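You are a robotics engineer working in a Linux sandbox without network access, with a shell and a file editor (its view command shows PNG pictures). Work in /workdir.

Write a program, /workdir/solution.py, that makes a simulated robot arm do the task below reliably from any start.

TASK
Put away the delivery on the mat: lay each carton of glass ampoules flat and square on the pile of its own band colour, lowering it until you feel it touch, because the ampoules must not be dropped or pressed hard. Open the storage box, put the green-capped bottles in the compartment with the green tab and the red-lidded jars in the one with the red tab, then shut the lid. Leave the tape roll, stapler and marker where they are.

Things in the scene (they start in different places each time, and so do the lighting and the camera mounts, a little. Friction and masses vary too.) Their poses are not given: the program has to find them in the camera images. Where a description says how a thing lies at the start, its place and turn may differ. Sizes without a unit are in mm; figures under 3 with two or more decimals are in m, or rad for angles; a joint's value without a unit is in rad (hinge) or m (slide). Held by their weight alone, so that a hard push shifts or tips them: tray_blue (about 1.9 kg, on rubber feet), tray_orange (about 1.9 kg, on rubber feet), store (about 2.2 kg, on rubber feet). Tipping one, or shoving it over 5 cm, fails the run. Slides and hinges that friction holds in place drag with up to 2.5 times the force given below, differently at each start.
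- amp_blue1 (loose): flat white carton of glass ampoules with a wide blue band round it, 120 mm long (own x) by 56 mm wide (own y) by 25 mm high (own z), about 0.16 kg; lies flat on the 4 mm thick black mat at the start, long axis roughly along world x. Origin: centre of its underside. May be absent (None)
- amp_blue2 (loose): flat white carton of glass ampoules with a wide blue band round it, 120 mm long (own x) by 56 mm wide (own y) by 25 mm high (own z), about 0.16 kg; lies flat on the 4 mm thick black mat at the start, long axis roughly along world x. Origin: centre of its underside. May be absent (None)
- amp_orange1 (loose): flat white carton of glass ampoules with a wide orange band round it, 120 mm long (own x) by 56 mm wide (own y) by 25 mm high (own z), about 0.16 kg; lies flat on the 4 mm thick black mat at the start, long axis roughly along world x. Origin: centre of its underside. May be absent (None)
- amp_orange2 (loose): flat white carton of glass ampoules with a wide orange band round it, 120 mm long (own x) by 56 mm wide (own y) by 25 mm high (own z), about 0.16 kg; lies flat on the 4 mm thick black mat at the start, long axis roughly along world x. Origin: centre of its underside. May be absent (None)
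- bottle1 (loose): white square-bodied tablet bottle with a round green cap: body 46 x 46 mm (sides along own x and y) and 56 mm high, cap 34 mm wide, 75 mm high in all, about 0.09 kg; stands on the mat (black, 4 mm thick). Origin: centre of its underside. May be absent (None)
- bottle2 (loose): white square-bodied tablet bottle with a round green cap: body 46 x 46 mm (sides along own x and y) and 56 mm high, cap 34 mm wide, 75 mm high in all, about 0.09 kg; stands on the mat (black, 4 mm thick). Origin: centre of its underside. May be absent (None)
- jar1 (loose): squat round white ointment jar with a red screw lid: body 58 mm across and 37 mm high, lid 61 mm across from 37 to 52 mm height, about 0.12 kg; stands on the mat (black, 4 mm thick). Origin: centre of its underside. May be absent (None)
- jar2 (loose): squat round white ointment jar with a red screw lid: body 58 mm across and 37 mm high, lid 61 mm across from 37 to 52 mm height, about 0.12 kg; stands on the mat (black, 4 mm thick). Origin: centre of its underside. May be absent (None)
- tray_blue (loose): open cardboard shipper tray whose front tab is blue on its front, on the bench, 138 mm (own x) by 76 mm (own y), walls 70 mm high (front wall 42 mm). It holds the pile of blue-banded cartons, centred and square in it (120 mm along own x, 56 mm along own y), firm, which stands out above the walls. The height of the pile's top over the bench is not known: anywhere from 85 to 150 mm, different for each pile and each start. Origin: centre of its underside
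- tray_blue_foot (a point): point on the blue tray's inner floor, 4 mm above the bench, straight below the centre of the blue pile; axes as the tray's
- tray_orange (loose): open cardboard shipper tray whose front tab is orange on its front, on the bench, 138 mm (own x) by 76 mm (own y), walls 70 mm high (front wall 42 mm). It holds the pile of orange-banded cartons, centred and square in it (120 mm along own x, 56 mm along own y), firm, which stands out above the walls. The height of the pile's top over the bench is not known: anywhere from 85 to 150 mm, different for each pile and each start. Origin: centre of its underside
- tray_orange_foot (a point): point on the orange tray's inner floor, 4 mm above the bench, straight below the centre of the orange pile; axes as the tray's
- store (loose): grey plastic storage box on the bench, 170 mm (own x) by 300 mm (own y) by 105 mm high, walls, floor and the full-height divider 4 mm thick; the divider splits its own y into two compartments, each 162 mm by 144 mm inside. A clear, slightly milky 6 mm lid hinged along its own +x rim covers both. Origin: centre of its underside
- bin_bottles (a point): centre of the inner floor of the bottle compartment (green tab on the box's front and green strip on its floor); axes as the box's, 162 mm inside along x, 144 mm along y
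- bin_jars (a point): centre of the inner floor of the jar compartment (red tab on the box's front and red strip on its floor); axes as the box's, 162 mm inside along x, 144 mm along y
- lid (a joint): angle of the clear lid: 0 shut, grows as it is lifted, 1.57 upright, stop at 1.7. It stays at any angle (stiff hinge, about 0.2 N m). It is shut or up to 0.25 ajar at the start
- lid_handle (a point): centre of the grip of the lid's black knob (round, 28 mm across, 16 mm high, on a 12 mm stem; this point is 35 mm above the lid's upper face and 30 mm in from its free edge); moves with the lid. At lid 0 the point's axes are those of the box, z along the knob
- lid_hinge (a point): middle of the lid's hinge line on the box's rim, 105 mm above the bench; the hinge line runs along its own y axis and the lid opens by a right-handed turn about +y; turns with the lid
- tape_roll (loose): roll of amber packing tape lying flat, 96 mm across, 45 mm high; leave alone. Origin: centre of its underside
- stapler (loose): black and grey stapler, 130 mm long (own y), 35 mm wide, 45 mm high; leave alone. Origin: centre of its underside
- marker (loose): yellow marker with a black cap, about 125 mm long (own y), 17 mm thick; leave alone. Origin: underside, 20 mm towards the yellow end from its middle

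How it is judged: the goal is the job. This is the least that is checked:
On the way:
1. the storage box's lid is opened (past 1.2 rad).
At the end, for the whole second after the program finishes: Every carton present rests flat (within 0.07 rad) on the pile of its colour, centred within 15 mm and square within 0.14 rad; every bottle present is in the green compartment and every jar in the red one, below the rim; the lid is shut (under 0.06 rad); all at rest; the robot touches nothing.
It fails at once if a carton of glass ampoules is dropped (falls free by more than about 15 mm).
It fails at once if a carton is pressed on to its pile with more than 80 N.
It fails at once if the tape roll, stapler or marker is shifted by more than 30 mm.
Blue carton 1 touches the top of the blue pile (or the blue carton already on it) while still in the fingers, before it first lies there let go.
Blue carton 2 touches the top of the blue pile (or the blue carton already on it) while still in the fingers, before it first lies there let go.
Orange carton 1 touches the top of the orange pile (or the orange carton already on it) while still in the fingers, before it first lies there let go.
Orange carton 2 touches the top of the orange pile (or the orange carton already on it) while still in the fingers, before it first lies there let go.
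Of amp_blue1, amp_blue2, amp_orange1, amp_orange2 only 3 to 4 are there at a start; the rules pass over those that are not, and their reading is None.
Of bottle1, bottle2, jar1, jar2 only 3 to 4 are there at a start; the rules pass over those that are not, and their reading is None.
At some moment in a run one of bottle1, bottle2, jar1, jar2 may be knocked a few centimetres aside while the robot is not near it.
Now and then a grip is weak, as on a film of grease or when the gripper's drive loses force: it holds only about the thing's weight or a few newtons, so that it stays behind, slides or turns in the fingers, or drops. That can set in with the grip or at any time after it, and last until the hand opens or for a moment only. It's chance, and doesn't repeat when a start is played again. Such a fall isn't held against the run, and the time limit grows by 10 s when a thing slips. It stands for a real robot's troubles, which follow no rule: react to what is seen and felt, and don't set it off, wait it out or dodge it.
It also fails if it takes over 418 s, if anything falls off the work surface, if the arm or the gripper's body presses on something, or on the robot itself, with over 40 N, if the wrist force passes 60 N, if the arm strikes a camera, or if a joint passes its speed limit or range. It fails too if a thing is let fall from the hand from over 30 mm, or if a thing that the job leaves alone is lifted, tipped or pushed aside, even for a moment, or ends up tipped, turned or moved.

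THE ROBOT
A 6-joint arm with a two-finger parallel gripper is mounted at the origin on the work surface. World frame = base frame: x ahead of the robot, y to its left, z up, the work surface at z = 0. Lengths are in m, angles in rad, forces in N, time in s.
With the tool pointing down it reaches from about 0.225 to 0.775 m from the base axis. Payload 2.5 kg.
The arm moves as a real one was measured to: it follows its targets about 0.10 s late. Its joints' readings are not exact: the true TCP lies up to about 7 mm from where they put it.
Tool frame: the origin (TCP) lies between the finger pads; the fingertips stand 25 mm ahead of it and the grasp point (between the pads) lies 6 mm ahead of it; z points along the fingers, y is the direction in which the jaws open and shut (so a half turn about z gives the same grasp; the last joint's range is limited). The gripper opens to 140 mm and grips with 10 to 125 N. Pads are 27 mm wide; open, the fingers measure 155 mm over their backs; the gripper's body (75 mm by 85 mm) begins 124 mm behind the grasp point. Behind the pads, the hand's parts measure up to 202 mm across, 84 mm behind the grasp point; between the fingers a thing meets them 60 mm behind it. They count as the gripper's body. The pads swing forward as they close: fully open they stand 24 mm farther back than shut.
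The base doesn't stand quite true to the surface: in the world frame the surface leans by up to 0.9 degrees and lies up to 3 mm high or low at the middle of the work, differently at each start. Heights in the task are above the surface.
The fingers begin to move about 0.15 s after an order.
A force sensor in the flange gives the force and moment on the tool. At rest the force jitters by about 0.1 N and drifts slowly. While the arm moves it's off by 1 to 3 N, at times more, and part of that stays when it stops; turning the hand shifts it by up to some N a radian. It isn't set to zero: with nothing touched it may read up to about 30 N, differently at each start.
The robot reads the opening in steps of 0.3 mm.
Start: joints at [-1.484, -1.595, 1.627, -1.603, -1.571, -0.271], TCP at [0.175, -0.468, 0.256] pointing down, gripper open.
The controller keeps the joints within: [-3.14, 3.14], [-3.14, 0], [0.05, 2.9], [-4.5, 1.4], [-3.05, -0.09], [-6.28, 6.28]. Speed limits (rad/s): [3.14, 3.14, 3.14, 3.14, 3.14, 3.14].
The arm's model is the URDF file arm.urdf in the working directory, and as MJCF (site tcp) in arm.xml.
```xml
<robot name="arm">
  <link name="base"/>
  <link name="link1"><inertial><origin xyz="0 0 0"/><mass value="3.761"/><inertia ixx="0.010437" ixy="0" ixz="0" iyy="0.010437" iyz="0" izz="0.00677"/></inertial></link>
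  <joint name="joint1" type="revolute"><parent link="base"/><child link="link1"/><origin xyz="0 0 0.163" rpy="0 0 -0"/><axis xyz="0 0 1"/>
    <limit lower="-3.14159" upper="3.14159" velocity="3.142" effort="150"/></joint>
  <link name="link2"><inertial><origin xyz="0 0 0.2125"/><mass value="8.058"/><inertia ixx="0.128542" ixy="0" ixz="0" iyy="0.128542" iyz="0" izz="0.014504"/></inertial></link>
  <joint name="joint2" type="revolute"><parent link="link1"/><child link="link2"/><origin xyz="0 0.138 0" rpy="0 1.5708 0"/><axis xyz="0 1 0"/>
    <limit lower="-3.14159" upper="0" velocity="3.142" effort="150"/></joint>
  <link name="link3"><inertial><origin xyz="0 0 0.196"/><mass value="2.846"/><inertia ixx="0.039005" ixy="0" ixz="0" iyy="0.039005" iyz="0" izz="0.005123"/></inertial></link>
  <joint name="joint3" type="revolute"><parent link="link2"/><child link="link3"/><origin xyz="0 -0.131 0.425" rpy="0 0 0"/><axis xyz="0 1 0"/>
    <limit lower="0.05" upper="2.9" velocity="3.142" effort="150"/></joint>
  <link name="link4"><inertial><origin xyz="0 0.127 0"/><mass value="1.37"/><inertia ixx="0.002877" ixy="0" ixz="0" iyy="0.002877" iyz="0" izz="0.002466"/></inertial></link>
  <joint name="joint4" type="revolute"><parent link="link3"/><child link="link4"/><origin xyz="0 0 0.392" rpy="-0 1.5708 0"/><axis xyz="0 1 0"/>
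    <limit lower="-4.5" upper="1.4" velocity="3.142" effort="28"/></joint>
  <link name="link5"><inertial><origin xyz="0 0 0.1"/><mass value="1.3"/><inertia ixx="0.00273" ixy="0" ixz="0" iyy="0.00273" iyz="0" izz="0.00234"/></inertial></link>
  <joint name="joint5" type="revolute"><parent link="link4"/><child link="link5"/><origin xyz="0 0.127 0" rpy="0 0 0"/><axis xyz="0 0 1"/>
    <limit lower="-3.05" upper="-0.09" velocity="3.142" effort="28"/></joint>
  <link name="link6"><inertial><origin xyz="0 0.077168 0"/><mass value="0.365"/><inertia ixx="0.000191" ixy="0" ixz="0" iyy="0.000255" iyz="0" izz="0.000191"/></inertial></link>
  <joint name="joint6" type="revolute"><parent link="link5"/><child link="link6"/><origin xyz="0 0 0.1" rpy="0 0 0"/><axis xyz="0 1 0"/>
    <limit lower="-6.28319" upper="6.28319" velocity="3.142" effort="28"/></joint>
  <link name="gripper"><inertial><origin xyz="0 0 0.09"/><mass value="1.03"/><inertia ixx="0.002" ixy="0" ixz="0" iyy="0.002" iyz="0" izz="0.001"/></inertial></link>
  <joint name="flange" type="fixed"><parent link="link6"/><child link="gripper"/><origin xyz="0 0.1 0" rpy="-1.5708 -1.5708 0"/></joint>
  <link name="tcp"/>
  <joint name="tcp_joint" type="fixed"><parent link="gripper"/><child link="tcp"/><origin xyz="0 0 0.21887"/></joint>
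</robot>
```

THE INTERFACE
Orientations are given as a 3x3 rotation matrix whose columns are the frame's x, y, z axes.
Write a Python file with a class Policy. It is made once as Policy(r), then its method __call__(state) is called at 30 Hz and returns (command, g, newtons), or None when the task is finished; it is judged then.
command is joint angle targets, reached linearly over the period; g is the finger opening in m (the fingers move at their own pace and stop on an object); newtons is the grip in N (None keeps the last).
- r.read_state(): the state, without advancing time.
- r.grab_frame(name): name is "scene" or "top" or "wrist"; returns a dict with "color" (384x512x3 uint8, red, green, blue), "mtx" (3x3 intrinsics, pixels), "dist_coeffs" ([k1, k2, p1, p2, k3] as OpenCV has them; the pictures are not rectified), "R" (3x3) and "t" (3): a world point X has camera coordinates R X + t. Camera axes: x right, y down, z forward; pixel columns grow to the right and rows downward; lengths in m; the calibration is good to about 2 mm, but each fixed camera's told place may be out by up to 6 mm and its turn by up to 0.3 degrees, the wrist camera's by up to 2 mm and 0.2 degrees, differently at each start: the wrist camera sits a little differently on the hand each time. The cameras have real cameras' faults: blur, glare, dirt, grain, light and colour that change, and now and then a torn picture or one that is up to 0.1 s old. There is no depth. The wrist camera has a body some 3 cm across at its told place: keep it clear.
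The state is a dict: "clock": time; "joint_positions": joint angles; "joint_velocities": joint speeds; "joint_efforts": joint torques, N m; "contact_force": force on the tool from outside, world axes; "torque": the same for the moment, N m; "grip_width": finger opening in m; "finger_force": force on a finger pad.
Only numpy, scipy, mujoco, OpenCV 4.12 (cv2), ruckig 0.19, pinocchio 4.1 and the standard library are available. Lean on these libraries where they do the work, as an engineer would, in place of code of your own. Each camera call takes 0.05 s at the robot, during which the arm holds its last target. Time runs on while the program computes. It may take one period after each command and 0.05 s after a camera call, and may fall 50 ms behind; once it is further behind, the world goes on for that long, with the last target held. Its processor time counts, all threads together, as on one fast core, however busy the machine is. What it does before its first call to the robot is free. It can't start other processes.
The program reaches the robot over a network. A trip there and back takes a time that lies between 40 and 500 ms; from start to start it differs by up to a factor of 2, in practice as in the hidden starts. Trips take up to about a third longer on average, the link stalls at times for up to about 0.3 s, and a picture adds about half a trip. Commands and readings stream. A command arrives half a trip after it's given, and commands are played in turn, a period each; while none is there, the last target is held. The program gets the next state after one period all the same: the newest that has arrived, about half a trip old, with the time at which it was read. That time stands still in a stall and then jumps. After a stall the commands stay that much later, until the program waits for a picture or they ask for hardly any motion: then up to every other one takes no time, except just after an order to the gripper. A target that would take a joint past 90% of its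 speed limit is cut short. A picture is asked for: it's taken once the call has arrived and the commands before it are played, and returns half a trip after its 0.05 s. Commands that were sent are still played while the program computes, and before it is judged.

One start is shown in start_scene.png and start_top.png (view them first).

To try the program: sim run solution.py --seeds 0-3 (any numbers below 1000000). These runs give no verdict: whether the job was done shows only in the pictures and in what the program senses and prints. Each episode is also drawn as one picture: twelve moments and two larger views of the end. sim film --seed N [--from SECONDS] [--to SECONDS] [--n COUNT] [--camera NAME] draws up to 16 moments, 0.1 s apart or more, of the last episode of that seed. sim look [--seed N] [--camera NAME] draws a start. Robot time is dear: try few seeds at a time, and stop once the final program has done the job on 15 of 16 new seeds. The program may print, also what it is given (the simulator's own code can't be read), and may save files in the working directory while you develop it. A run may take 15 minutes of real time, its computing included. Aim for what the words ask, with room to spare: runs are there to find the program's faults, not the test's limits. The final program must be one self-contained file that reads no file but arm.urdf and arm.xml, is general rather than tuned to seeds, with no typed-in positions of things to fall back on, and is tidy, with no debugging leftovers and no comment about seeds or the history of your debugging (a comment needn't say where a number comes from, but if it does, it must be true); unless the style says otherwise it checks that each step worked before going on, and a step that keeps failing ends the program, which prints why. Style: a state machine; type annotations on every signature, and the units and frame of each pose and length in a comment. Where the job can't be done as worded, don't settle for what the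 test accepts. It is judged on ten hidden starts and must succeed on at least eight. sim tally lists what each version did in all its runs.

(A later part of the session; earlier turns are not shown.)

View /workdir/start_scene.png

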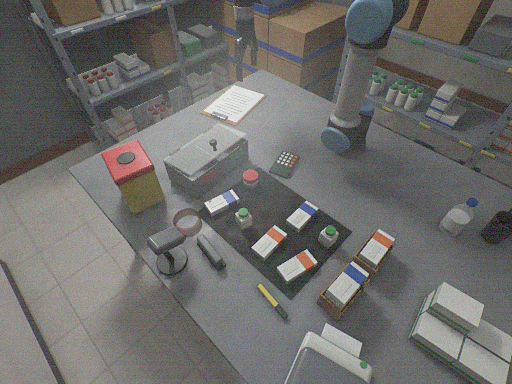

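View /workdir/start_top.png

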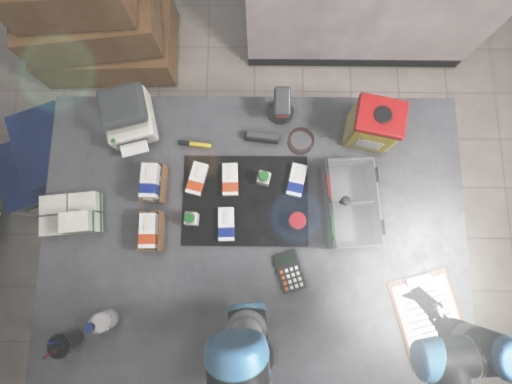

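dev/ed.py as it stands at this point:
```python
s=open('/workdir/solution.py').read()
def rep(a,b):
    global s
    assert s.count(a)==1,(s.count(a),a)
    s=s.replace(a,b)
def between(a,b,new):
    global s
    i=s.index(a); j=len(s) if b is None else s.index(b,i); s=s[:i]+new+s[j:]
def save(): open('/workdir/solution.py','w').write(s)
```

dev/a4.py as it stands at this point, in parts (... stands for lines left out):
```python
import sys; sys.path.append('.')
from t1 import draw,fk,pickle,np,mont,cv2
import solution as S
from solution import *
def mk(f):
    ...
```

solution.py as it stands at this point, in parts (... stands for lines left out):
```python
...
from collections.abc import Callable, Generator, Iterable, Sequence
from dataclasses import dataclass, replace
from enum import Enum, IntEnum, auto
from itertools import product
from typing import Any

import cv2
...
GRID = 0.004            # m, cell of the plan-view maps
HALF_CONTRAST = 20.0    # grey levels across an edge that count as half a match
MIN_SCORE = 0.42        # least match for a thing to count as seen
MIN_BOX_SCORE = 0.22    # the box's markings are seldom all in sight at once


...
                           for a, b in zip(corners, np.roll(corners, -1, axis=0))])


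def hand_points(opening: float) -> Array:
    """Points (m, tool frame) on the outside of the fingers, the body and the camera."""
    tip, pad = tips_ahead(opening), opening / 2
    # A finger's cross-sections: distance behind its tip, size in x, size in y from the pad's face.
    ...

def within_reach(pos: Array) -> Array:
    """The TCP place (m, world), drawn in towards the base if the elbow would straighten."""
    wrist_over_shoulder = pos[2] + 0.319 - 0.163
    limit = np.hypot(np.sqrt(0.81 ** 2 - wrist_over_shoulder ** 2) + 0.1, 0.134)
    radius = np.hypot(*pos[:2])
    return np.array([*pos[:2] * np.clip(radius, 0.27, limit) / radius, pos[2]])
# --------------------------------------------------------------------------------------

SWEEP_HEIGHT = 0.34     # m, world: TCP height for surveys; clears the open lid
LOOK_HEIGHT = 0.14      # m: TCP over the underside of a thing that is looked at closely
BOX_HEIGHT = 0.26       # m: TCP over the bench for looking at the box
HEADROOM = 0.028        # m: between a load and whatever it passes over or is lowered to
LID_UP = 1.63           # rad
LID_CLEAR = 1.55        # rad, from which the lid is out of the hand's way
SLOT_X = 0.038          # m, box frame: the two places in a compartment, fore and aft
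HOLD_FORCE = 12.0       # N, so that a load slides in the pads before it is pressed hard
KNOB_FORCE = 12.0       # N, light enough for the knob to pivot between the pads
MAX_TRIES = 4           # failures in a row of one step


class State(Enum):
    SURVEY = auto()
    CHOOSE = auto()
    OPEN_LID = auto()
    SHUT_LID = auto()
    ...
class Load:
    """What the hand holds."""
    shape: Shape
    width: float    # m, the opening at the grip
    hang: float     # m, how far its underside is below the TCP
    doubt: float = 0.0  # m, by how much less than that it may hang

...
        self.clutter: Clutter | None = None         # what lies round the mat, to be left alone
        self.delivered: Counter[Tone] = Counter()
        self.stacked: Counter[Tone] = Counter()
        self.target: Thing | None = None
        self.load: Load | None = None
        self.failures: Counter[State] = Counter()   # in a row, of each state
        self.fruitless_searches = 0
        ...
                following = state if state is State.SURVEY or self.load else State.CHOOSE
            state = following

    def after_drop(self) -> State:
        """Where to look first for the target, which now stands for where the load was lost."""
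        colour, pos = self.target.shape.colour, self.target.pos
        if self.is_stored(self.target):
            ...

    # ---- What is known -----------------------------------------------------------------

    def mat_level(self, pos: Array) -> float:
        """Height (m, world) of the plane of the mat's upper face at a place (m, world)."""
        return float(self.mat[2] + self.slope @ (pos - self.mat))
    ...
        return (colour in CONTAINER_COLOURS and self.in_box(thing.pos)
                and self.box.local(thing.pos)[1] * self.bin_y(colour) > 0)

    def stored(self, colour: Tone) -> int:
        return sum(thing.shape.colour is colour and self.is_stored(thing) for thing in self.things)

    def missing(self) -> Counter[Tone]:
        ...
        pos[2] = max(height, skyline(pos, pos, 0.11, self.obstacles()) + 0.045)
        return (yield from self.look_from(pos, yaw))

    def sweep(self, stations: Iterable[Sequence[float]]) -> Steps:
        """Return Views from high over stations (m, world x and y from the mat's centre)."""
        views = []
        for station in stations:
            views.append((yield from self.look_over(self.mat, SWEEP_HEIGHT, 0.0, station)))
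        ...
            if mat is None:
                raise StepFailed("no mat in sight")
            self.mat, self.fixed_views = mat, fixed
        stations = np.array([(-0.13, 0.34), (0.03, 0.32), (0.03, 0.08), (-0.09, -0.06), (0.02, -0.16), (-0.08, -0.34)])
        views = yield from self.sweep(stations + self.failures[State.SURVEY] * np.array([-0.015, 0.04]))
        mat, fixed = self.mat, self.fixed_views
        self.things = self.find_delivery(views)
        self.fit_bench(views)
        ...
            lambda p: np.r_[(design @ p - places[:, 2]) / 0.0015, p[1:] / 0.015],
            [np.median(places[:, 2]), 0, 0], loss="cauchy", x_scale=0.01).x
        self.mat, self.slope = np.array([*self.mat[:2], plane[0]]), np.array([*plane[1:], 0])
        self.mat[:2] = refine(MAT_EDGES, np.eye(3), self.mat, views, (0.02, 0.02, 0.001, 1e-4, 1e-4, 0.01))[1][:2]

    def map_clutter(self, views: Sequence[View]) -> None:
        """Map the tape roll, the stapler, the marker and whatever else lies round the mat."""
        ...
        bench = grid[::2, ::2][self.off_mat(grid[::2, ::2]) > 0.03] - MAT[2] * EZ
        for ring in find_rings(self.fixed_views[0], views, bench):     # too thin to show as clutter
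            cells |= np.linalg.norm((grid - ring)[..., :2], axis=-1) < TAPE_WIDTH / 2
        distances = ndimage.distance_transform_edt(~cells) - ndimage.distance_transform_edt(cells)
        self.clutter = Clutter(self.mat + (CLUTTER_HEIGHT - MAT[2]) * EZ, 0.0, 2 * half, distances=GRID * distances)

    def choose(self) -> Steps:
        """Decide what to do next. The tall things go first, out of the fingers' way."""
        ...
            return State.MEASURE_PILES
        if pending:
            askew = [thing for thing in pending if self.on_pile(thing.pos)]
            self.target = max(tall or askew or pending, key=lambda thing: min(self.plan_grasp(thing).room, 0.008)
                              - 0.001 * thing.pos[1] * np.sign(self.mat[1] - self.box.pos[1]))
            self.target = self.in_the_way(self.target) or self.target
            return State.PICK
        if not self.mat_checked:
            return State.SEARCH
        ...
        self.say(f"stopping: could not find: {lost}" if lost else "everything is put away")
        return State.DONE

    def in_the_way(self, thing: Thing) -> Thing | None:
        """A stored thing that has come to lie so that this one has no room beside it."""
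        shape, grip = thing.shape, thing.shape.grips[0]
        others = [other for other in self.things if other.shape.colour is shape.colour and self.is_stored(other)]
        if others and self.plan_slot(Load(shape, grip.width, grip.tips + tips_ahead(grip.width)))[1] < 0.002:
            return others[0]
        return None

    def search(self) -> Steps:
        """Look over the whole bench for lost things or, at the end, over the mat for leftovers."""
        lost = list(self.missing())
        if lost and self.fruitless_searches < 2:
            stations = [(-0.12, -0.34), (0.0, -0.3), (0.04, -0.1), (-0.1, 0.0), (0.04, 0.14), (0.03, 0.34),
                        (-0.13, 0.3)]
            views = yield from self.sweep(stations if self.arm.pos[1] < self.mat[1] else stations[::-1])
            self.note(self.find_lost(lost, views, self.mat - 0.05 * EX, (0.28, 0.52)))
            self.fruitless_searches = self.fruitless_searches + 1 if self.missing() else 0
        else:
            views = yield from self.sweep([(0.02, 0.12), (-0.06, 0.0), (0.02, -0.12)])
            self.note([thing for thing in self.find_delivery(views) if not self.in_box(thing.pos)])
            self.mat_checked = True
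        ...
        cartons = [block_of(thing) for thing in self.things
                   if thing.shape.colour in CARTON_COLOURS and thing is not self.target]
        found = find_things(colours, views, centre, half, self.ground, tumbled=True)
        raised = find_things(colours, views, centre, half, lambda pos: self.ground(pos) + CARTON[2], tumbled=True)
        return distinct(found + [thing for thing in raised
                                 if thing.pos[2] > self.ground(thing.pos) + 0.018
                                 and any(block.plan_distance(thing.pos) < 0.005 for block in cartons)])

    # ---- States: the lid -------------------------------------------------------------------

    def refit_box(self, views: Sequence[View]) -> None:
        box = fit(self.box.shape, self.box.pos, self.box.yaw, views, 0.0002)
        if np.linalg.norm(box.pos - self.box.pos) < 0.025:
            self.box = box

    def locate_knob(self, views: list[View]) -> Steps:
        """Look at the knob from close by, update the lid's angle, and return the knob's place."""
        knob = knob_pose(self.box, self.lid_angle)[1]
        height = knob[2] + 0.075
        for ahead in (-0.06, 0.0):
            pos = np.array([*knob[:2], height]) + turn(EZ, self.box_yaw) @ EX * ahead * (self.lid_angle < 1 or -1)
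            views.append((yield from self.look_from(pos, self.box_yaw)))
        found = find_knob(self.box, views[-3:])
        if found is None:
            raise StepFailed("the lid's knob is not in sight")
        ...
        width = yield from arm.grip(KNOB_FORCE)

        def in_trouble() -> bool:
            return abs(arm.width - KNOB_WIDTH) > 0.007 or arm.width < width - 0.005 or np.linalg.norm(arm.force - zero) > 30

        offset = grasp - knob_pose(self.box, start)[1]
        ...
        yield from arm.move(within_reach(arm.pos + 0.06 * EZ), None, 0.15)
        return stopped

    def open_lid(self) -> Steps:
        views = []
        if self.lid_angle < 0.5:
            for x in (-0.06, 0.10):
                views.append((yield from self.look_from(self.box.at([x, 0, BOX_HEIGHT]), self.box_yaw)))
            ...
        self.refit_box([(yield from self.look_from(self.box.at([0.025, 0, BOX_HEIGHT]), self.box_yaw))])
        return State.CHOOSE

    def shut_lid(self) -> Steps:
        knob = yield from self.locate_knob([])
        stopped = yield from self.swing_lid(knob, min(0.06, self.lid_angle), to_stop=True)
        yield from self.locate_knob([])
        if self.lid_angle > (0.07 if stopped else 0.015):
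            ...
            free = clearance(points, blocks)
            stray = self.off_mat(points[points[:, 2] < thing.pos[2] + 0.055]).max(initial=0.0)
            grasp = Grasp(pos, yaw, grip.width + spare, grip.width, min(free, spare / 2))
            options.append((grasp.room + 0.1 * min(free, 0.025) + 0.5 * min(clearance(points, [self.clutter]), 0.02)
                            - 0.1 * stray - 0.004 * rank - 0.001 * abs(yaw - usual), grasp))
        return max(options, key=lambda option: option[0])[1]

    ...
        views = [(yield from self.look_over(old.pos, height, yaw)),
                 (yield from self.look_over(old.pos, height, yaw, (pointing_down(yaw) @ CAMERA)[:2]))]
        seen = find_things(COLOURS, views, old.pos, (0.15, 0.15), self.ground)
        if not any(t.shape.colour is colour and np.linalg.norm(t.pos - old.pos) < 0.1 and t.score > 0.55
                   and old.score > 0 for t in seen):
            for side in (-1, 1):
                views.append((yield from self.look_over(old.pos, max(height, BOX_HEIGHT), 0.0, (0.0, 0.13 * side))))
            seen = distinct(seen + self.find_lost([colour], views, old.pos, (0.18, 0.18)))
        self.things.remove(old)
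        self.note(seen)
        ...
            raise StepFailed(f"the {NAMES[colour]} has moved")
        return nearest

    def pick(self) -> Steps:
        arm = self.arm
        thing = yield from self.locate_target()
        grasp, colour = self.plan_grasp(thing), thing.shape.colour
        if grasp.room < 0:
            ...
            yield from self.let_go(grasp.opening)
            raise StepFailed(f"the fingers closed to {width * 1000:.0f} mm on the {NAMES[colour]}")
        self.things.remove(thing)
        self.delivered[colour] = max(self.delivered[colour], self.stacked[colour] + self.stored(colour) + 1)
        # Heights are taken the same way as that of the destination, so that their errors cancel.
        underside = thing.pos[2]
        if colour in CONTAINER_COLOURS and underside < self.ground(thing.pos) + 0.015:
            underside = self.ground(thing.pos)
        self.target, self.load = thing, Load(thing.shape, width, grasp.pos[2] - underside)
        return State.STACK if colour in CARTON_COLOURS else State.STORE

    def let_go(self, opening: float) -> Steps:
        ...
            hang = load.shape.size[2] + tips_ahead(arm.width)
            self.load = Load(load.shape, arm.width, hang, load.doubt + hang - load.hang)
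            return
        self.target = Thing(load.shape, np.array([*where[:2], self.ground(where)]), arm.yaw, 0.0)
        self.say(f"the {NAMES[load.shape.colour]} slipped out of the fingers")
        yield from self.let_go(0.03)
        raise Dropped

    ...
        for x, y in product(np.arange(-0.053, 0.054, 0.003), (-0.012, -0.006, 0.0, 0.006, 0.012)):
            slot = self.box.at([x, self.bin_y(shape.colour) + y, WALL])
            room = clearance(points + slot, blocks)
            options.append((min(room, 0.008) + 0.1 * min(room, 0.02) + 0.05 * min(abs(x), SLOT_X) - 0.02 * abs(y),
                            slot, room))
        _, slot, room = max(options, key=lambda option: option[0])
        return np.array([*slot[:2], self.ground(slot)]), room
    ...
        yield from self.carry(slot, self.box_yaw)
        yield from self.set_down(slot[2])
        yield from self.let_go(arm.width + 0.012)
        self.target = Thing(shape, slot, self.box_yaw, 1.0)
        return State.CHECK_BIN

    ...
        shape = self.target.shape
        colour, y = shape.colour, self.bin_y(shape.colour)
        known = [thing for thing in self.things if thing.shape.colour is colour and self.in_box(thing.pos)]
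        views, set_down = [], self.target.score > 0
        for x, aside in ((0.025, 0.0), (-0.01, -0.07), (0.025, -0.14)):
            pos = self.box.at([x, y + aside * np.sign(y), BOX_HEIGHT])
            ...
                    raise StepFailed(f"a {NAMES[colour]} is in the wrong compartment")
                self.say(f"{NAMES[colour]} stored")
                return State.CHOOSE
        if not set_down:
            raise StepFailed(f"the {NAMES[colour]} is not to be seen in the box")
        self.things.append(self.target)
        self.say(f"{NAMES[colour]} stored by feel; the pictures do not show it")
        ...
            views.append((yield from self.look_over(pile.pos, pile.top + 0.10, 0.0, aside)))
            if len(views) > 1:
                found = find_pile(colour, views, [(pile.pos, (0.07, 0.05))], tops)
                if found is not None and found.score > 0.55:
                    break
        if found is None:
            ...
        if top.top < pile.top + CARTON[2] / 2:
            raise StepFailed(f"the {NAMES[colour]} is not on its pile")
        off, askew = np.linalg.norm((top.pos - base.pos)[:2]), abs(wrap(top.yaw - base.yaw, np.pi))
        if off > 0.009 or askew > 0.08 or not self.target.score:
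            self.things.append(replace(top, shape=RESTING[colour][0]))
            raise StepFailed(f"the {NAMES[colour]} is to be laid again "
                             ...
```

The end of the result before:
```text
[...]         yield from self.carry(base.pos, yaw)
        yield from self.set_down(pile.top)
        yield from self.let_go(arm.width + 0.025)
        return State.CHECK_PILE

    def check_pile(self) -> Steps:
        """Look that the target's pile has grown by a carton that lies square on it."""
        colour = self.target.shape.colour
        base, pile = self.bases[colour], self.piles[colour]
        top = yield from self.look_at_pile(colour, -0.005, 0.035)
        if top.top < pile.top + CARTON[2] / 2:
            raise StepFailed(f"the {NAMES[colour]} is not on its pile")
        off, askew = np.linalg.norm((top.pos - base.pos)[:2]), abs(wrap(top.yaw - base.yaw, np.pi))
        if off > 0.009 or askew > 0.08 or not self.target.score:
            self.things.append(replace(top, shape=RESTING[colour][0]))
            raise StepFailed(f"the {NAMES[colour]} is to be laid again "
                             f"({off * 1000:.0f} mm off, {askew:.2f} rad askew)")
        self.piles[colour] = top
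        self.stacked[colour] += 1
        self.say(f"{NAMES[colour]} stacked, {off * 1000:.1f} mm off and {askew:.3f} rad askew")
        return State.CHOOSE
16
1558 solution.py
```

```bash
cd /workdir; cat > dev/e11.py <<'E'
from ed import *
rep("from itertools import product\n","from functools import cache\nfrom itertools import product\n")
rep("def hand_points(","@cache\ndef hand_points(")
rep("        self.target: Thing | None = None\n","        self.target: Thing | None = None            # the thing being put away\n        self.dropped = False                        # the target is only where it left the fingers\n")
rep("""arm.yaw, 0.0)
        self.say(f"the {NAMES[load.shape.colour]} slipped""","""arm.yaw, 0.0)
        self.dropped = True
        self.say(f"the {NAMES[load.shape.colour]} slipped""")
rep("        yield\n        pending =","        yield\n        self.dropped = False\n        pending =")
rep("        self.target, self.load = thing, Load(thing.shape, width, grasp.pos[2] - underside)\n","        self.target, self.dropped = thing, False\n        self.load = Load(thing.shape, width, grasp.pos[2] - underside)\n")
rep("""        if not any(t.shape.colour is colour and np.linalg.norm(t.pos - old.pos) < 0.1 and t.score > 0.55
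                   and old.score > 0 for t in seen):
            for side in (-1, 1):
                views.append((yield from self.look_over(old.pos, max(height, BOX_HEIGHT), 0.0, (0.0, 0.13 * side))))
""","""        plain_to_see = any(t.shape.colour is colour and t.score > SURE_SCORE
                           and np.linalg.norm(t.pos - old.pos) < 0.1 for t in seen)
        if self.dropped or not plain_to_see:
            for aside in ((0.0, -0.13), (0.0, 0.13)):
                views.append((yield from self.look_over(old.pos, max(height, BOX_HEIGHT), 0.0, aside)))
""")
rep("found.score > 0.55","found.score > SURE_SCORE")
rep("MIN_BOX_SCORE = ","SURE_SCORE = 0.55       # a match below this calls for more pictures\nMIN_BOX_SCORE = ")
rep("views, set_down = [], self.target.score > 0","views = []")
rep("        if not set_down:\n","        if self.dropped:\n")
rep("or not self.target.score:","or self.dropped:")
rep("Thing(shape, slot, self.box_yaw, 1.0)","Thing(shape, slot, self.box_yaw, 0.0)")
between("        height = knob[2] + 0.075","        found = find_knob(",'''        towards_middle = turn(EZ, self.box.yaw) @ EX * (0.06 if self.lid_angle < 1 else -0.06)
        for pos in (knob + towards_middle, knob):
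            views.append((yield from self.look_from(pos + 0.075 * EZ, self.box_yaw)))
''')
rep("            return abs(arm.width - KNOB_WIDTH) > 0.007 or arm.width < width - 0.005 or np.linalg.norm(arm.force - zero) > 30",
"""            holding = abs(arm.width - KNOB_WIDTH) < 0.007 and arm.width > width - 0.005
            return not holding or np.linalg.norm(arm.force - zero) > LID_FORCE""")
rep("MAX_TRIES = ","LID_FORCE = 30.0        # N, at which the lid is taken to be jammed\nMAX_TRIES = ")
rep("""            if distance < (0.03 if self.missing()[new.shape.colour] or self.in_box(new.pos) else 0.09) \\
                    and new in unpaired and old in self.things:
""","""            near = 0.03 if self.missing()[new.shape.colour] or self.in_box(new.pos) else 0.09     # m
            if distance < near and new in unpaired and old in self.things:
""")
rep("""        stations = np.array([(-0.13, 0.34), (0.03, 0.32), (0.03, 0.08), (-0.09, -0.06), (0.02, -0.16), (-0.08, -0.34)])
        views = yield from self.sweep(stations + self.failures[State.SURVEY] * np.array([-0.015, 0.04]))
""","""        shift = self.failures[State.SURVEY] * np.array([-0.015, 0.04])      # m: new angles on a new try
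        views = yield from self.sweep(SURVEY_STATIONS + shift)
""")
rep("""            stations = [(-0.12, -0.34), (0.0, -0.3), (0.04, -0.1), (-0.1, 0.0), (0.04, 0.14), (0.03, 0.34),
                        (-0.13, 0.3)]
            views = yield from self.sweep(stations if self.arm.pos[1] < self.mat[1] else stations[::-1])
""","""            views = yield from self.sweep(SEARCH_STATIONS[::1 if self.arm.pos[1] < self.mat[1] else -1])
""")
rep("self.sweep([(0.02, 0.12), (-0.06, 0.0), (0.02, -0.12)])","self.sweep(MAT_STATIONS)")
rep("\n\nclass State(Enum):","""
# Camera stations: m, world x and y from the mat's centre.
SURVEY_STATIONS = np.array([(-0.13, 0.34), (0.03, 0.32), (0.03, 0.08), (-0.09, -0.06), (0.02, -0.16),
                            (-0.08, -0.34)])
SEARCH_STATIONS = np.array([(-0.12, -0.34), (0.0, -0.3), (0.04, -0.1), (-0.1, 0.0), (0.04, 0.14),
                            (0.03, 0.34), (-0.13, 0.3)])
MAT_STATIONS = np.array([(0.02, 0.12), (-0.06, 0.0), (0.02, -0.12)])


class State(Enum):""")
rep("stations: Iterable[Sequence[float]]","stations: Array")
rep("""        self.mat[:2] = refine(MAT_EDGES, np.eye(3), self.mat, views, (0.02, 0.02, 0.001, 1e-4, 1e-4, 0.01))[1][:2]
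""","""        _, centre = refine(MAT_EDGES, np.eye(3), self.mat, views, (0.02, 0.02, 0.001, 1e-4, 1e-4, 0.01))
        self.mat[:2] = centre[:2]
""")
rep("""        distances = ndimage.distance_transform_edt(~cells) - ndimage.distance_transform_edt(cells)
        self.clutter = Clutter(self.mat + (CLUTTER_HEIGHT - MAT[2]) * EZ, 0.0, 2 * half, distances=GRID * distances)
""","""        distances = GRID * (ndimage.distance_transform_edt(~cells) - ndimage.distance_transform_edt(cells))
        self.clutter = Clutter(self.mat + (CLUTTER_HEIGHT - MAT[2]) * EZ, 0.0, 2 * half, distances=distances)
""")
rep("""            self.target = max(tall or askew or pending, key=lambda thing: min(self.plan_grasp(thing).room, 0.008)
                              - 0.001 * thing.pos[1] * np.sign(self.mat[1] - self.box.pos[1]))
            self.target = self.in_the_way(self.target) or self.target
""","""            target = max(tall or askew or pending, key=self.readiness)
            self.target = self.in_the_way(target) or target
""")
rep("    def in_the_way(",'''    def readiness(self, thing: Thing) -> float:
        """Ranks things for picking: those with room for the fingers, then those nearer the box."""
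        return min(self.plan_grasp(thing).room, 0.008) - 0.001 * abs(thing.pos[1] - self.box.pos[1])

    def in_the_way(''')
rep("""        shape, grip = thing.shape, thing.shape.grips[0]
        others = [other for other in self.things if other.shape.colour is shape.colour and self.is_stored(other)]
        if others and self.plan_slot(Load(shape, grip.width, grip.tips + tips_ahead(grip.width)))[1] < 0.002:
            return others[0]
        return None
""","""        grip, others = thing.shape.grips[0], self.stored(thing.shape.colour)
        load = Load(thing.shape, grip.width, grip.tips + tips_ahead(grip.width))
        return others[0] if others and self.plan_slot(load)[1] < 0.002 else None
""")
rep("""    def stored(self, colour: Tone) -> int:
        return sum(thing.shape.colour is colour and self.is_stored(thing) for thing in self.things)""","""    def stored(self, colour: Tone) -> list[Thing]:
        return [thing for thing in self.things if thing.shape.colour is colour and self.is_stored(thing)]""")
rep("        self.delivered[colour] = max(self.delivered[colour], self.stacked[colour] + self.stored(colour) + 1)\n","        handled = self.stacked[colour] + len(self.stored(colour)) + 1\n        self.delivered[colour] = max(self.delivered[colour], handled)\n")
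rep("""            options.append((grasp.room + 0.1 * min(free, 0.025) + 0.5 * min(clearance(points, [self.clutter]), 0.02)
                            - 0.1 * stray - 0.004 * rank - 0.001 * abs(yaw - usual), grasp))""","""            merit = grasp.room + 0.1 * min(free, 0.025) + 0.5 * min(clearance(points, [self.clutter]), 0.02)
            options.append((merit - 0.1 * stray - 0.004 * rank - 0.001 * abs(yaw - usual), grasp))""")
rep("""            options.append((min(room, 0.008) + 0.1 * min(room, 0.02) + 0.05 * min(abs(x), SLOT_X) - 0.02 * abs(y),
                            slot, room))""","""            merit = min(room, 0.008) + 0.1 * min(room, 0.02) + 0.05 * min(abs(x), SLOT_X) - 0.02 * abs(y)
            options.append((merit, slot, room))""")
rep("""        raised = find_things(colours, views, centre, half, lambda pos: self.ground(pos) + CARTON[2], tumbled=True)
""","""        raised = find_things(colours, views, centre, half, lambda pos: self.ground(pos) + CARTON[2],
                             tumbled=True)
""")
rep("    def refit_box(self, views: Sequence[View]) -> None:\n",'    def refit_box(self, views: Sequence[View]) -> None:\n        """Correct the box\'s place in the plan and its yaw from close views."""\n')
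rep("    def open_lid(self) -> Steps:\n",'    def open_lid(self) -> Steps:\n        """Measure the box, raise its lid past upright, and look that it stands there."""\n')
rep("    def shut_lid(self) -> Steps:\n",'    def shut_lid(self) -> Steps:\n        """Lower the lid until it is felt on the rim, and look that it lies there."""\n')
rep("    def pick(self) -> Steps:\n",'    def pick(self) -> Steps:\n        """Grip the target, and check by the opening that it is between the pads."""\n')
rep("""    width: float    # m, the opening at the grip
    hang: float     # m, how far""","""    width: float        # m, the opening at the grip
    hang: float         # m, how far""")
rep("# m: TCP over the underside of a thing that is looked at closely","# m: TCP over the middle of a thing that is looked at closely")
rep("# m: TCP over the bench for looking at the box","# m: TCP over the bench for looking into the box")
rep("# m, box frame: the two places in a compartment, fore and aft","# m, box frame: far enough fore or aft to leave room for a second thing")
rep("    def after_drop(self) -> State:\n        \"\"\"Where to look first for the target, which now stands for where the load was lost.\"\"\"","    def after_drop(self) -> State:\n        \"\"\"The state that looks for a lost load, going by where it left the fingers.\"\"\"")
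rep("    def mat_level(","    # Every pos below is in m, in the world frame.\n\n    def mat_level(")
rep("    wrist_over_shoulder = pos[2] + 0.319 - 0.163\n","    # From the arm's model (m): TCP to wrist 0.319, shoulder height 0.163, upper arm and\n    # forearm 0.817 together, wrist offsets 0.1 outwards and 0.134 sideways.\n    wrist_over_shoulder = pos[2] + 0.319 - 0.163\n")
save()
E
cd dev; python e11.py; cd ..; python -c "import solution"; awk 'length>112{print FILENAME":"FNR": "$0}' solution.py; sim run solution.py --seeds 100-103
```

```text
solution.py:335:         normal *= (np.sign((plane * inward).sum(axis=-1)) / (np.linalg.norm(normal, axis=-1) + 1e-12))[..., None]
seed 100: ran (244.26 s, 4.67 s of it while the program computed)
  peaks (forces smoothed over 0.04 s; joint_speed as a share of its limit): {'wrist_N': 27.49, 'joint_speed': 0.58}
  printed:
      13.1 s  on the mat: 2 blue carton, 1 jar, 2 orange carton, 2 bottle
      36.5 s  lid open at 1.61 rad
      62.2 s  jar stored
      85.9 s  bottle stored
     111.8 s  bottle stored
     132.0 s  lid shut
     165.7 s  blue carton stacked, 1.3 mm off and 0.001 rad askew
     190.0 s  orange carton stacked, 1.4 mm off and 0.004 rad askew
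     214.7 s  blue carton stacked, 1.4 mm off and 0.001 rad askew
     236.3 s  orange carton stacked, 1.0 mm off and 0.003 rad askew
     242.7 s  everything is put away
seed 101: stopped at 438.01 s: out of time (438.01 s, 16.43 s of it while the program computed)
  peaks (forces smoothed over 0.04 s; joint_speed as a share of its limit): {'wrist_N': 22.07, 'joint_speed': 0.61}
  printed:
      13.1 s  on the mat: 2 blue carton, 2 orange carton, 1 jar, 2 bottle
      35.7 s  lid open at 1.60 rad
      45.9 s  PICK failed: the bottle has moved
      75.1 s  bottle stored
     100.3 s  jar stored
     126.8 s  bottle stored
     153.8 s  bottle stored
     182.0 s  bottle stored
     210.6 s  bottle stored
     238.5 s  bottle stored
     266.7 s  bottle stored
     294.7 s  bottle stored
     323.1 s  bottle stored
     350.9 s  bottle stored
     378.9 s  bottle stored
     407.4 s  bottle stored
     435.0 s  bottle stored
seed 102: ran (269.65 s, 4.58 s of it while the program computed)
  peaks (forces smoothed over 0.04 s; joint_speed as a share of its limit): {'wrist_N': 30.3, 'joint_speed': 0.53}
  printed:
      14.5 s  on the mat: 1 orange carton, 2 blue carton, 2 jar, 2 bottle
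      39.8 s  lid open at 1.62 rad
      68.0 s  bottle stored
      95.1 s  jar stored
     123.3 s  bottle stored
     151.7 s  jar stored
     173.7 s  lid shut
     208.3 s  orange carton stacked, 1.4 mm off and 0.002 rad askew
     235.1 s  blue carton stacked, 1.4 mm off and 0.001 rad askew
     261.1 s  blue carton stacked, 1.4 mm off and 0.002 rad askew
     268.0 s  everything is put away
seed 103: ran (275.16 s, 5.6 s of it while the program computed)
  peaks (forces smoothed over 0.04 s; joint_speed as a share of its limit): {'wrist_N': 29.07, 'joint_speed': 0.54}
  printed:
      13.4 s  on the mat: 2 orange carton, 2 blue carton, 2 bottle, 2 jar
      37.8 s  lid open at 1.60 rad
      64.3 s  jar stored
      89.0 s  bottle stored
     114.4 s  bottle stored
     140.8 s  jar stored
     161.4 s  lid shut
     195.0 s  orange carton stacked, 2.3 mm off and 0.001 rad askew
     219.3 s  blue carton stacked, 2.2 mm off and 0.003 rad askew
     243.7 s  orange carton stacked, 2.6 mm off and 0.003 rad askew
     267.2 s  blue carton stacked, 2.4 mm off and 0.003 rad askew
     273.6 s  everything is put away
seed 100 drawn, picture: /workdir/pics/film_24_100.png
seed 101 drawn, picture: /workdir/pics/film_24_101.png
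seed 102 drawn, picture: /workdir/pics/film_24_102.png
seed 103 drawn, picture: /workdir/pics/film_24_103.png
4 run
```

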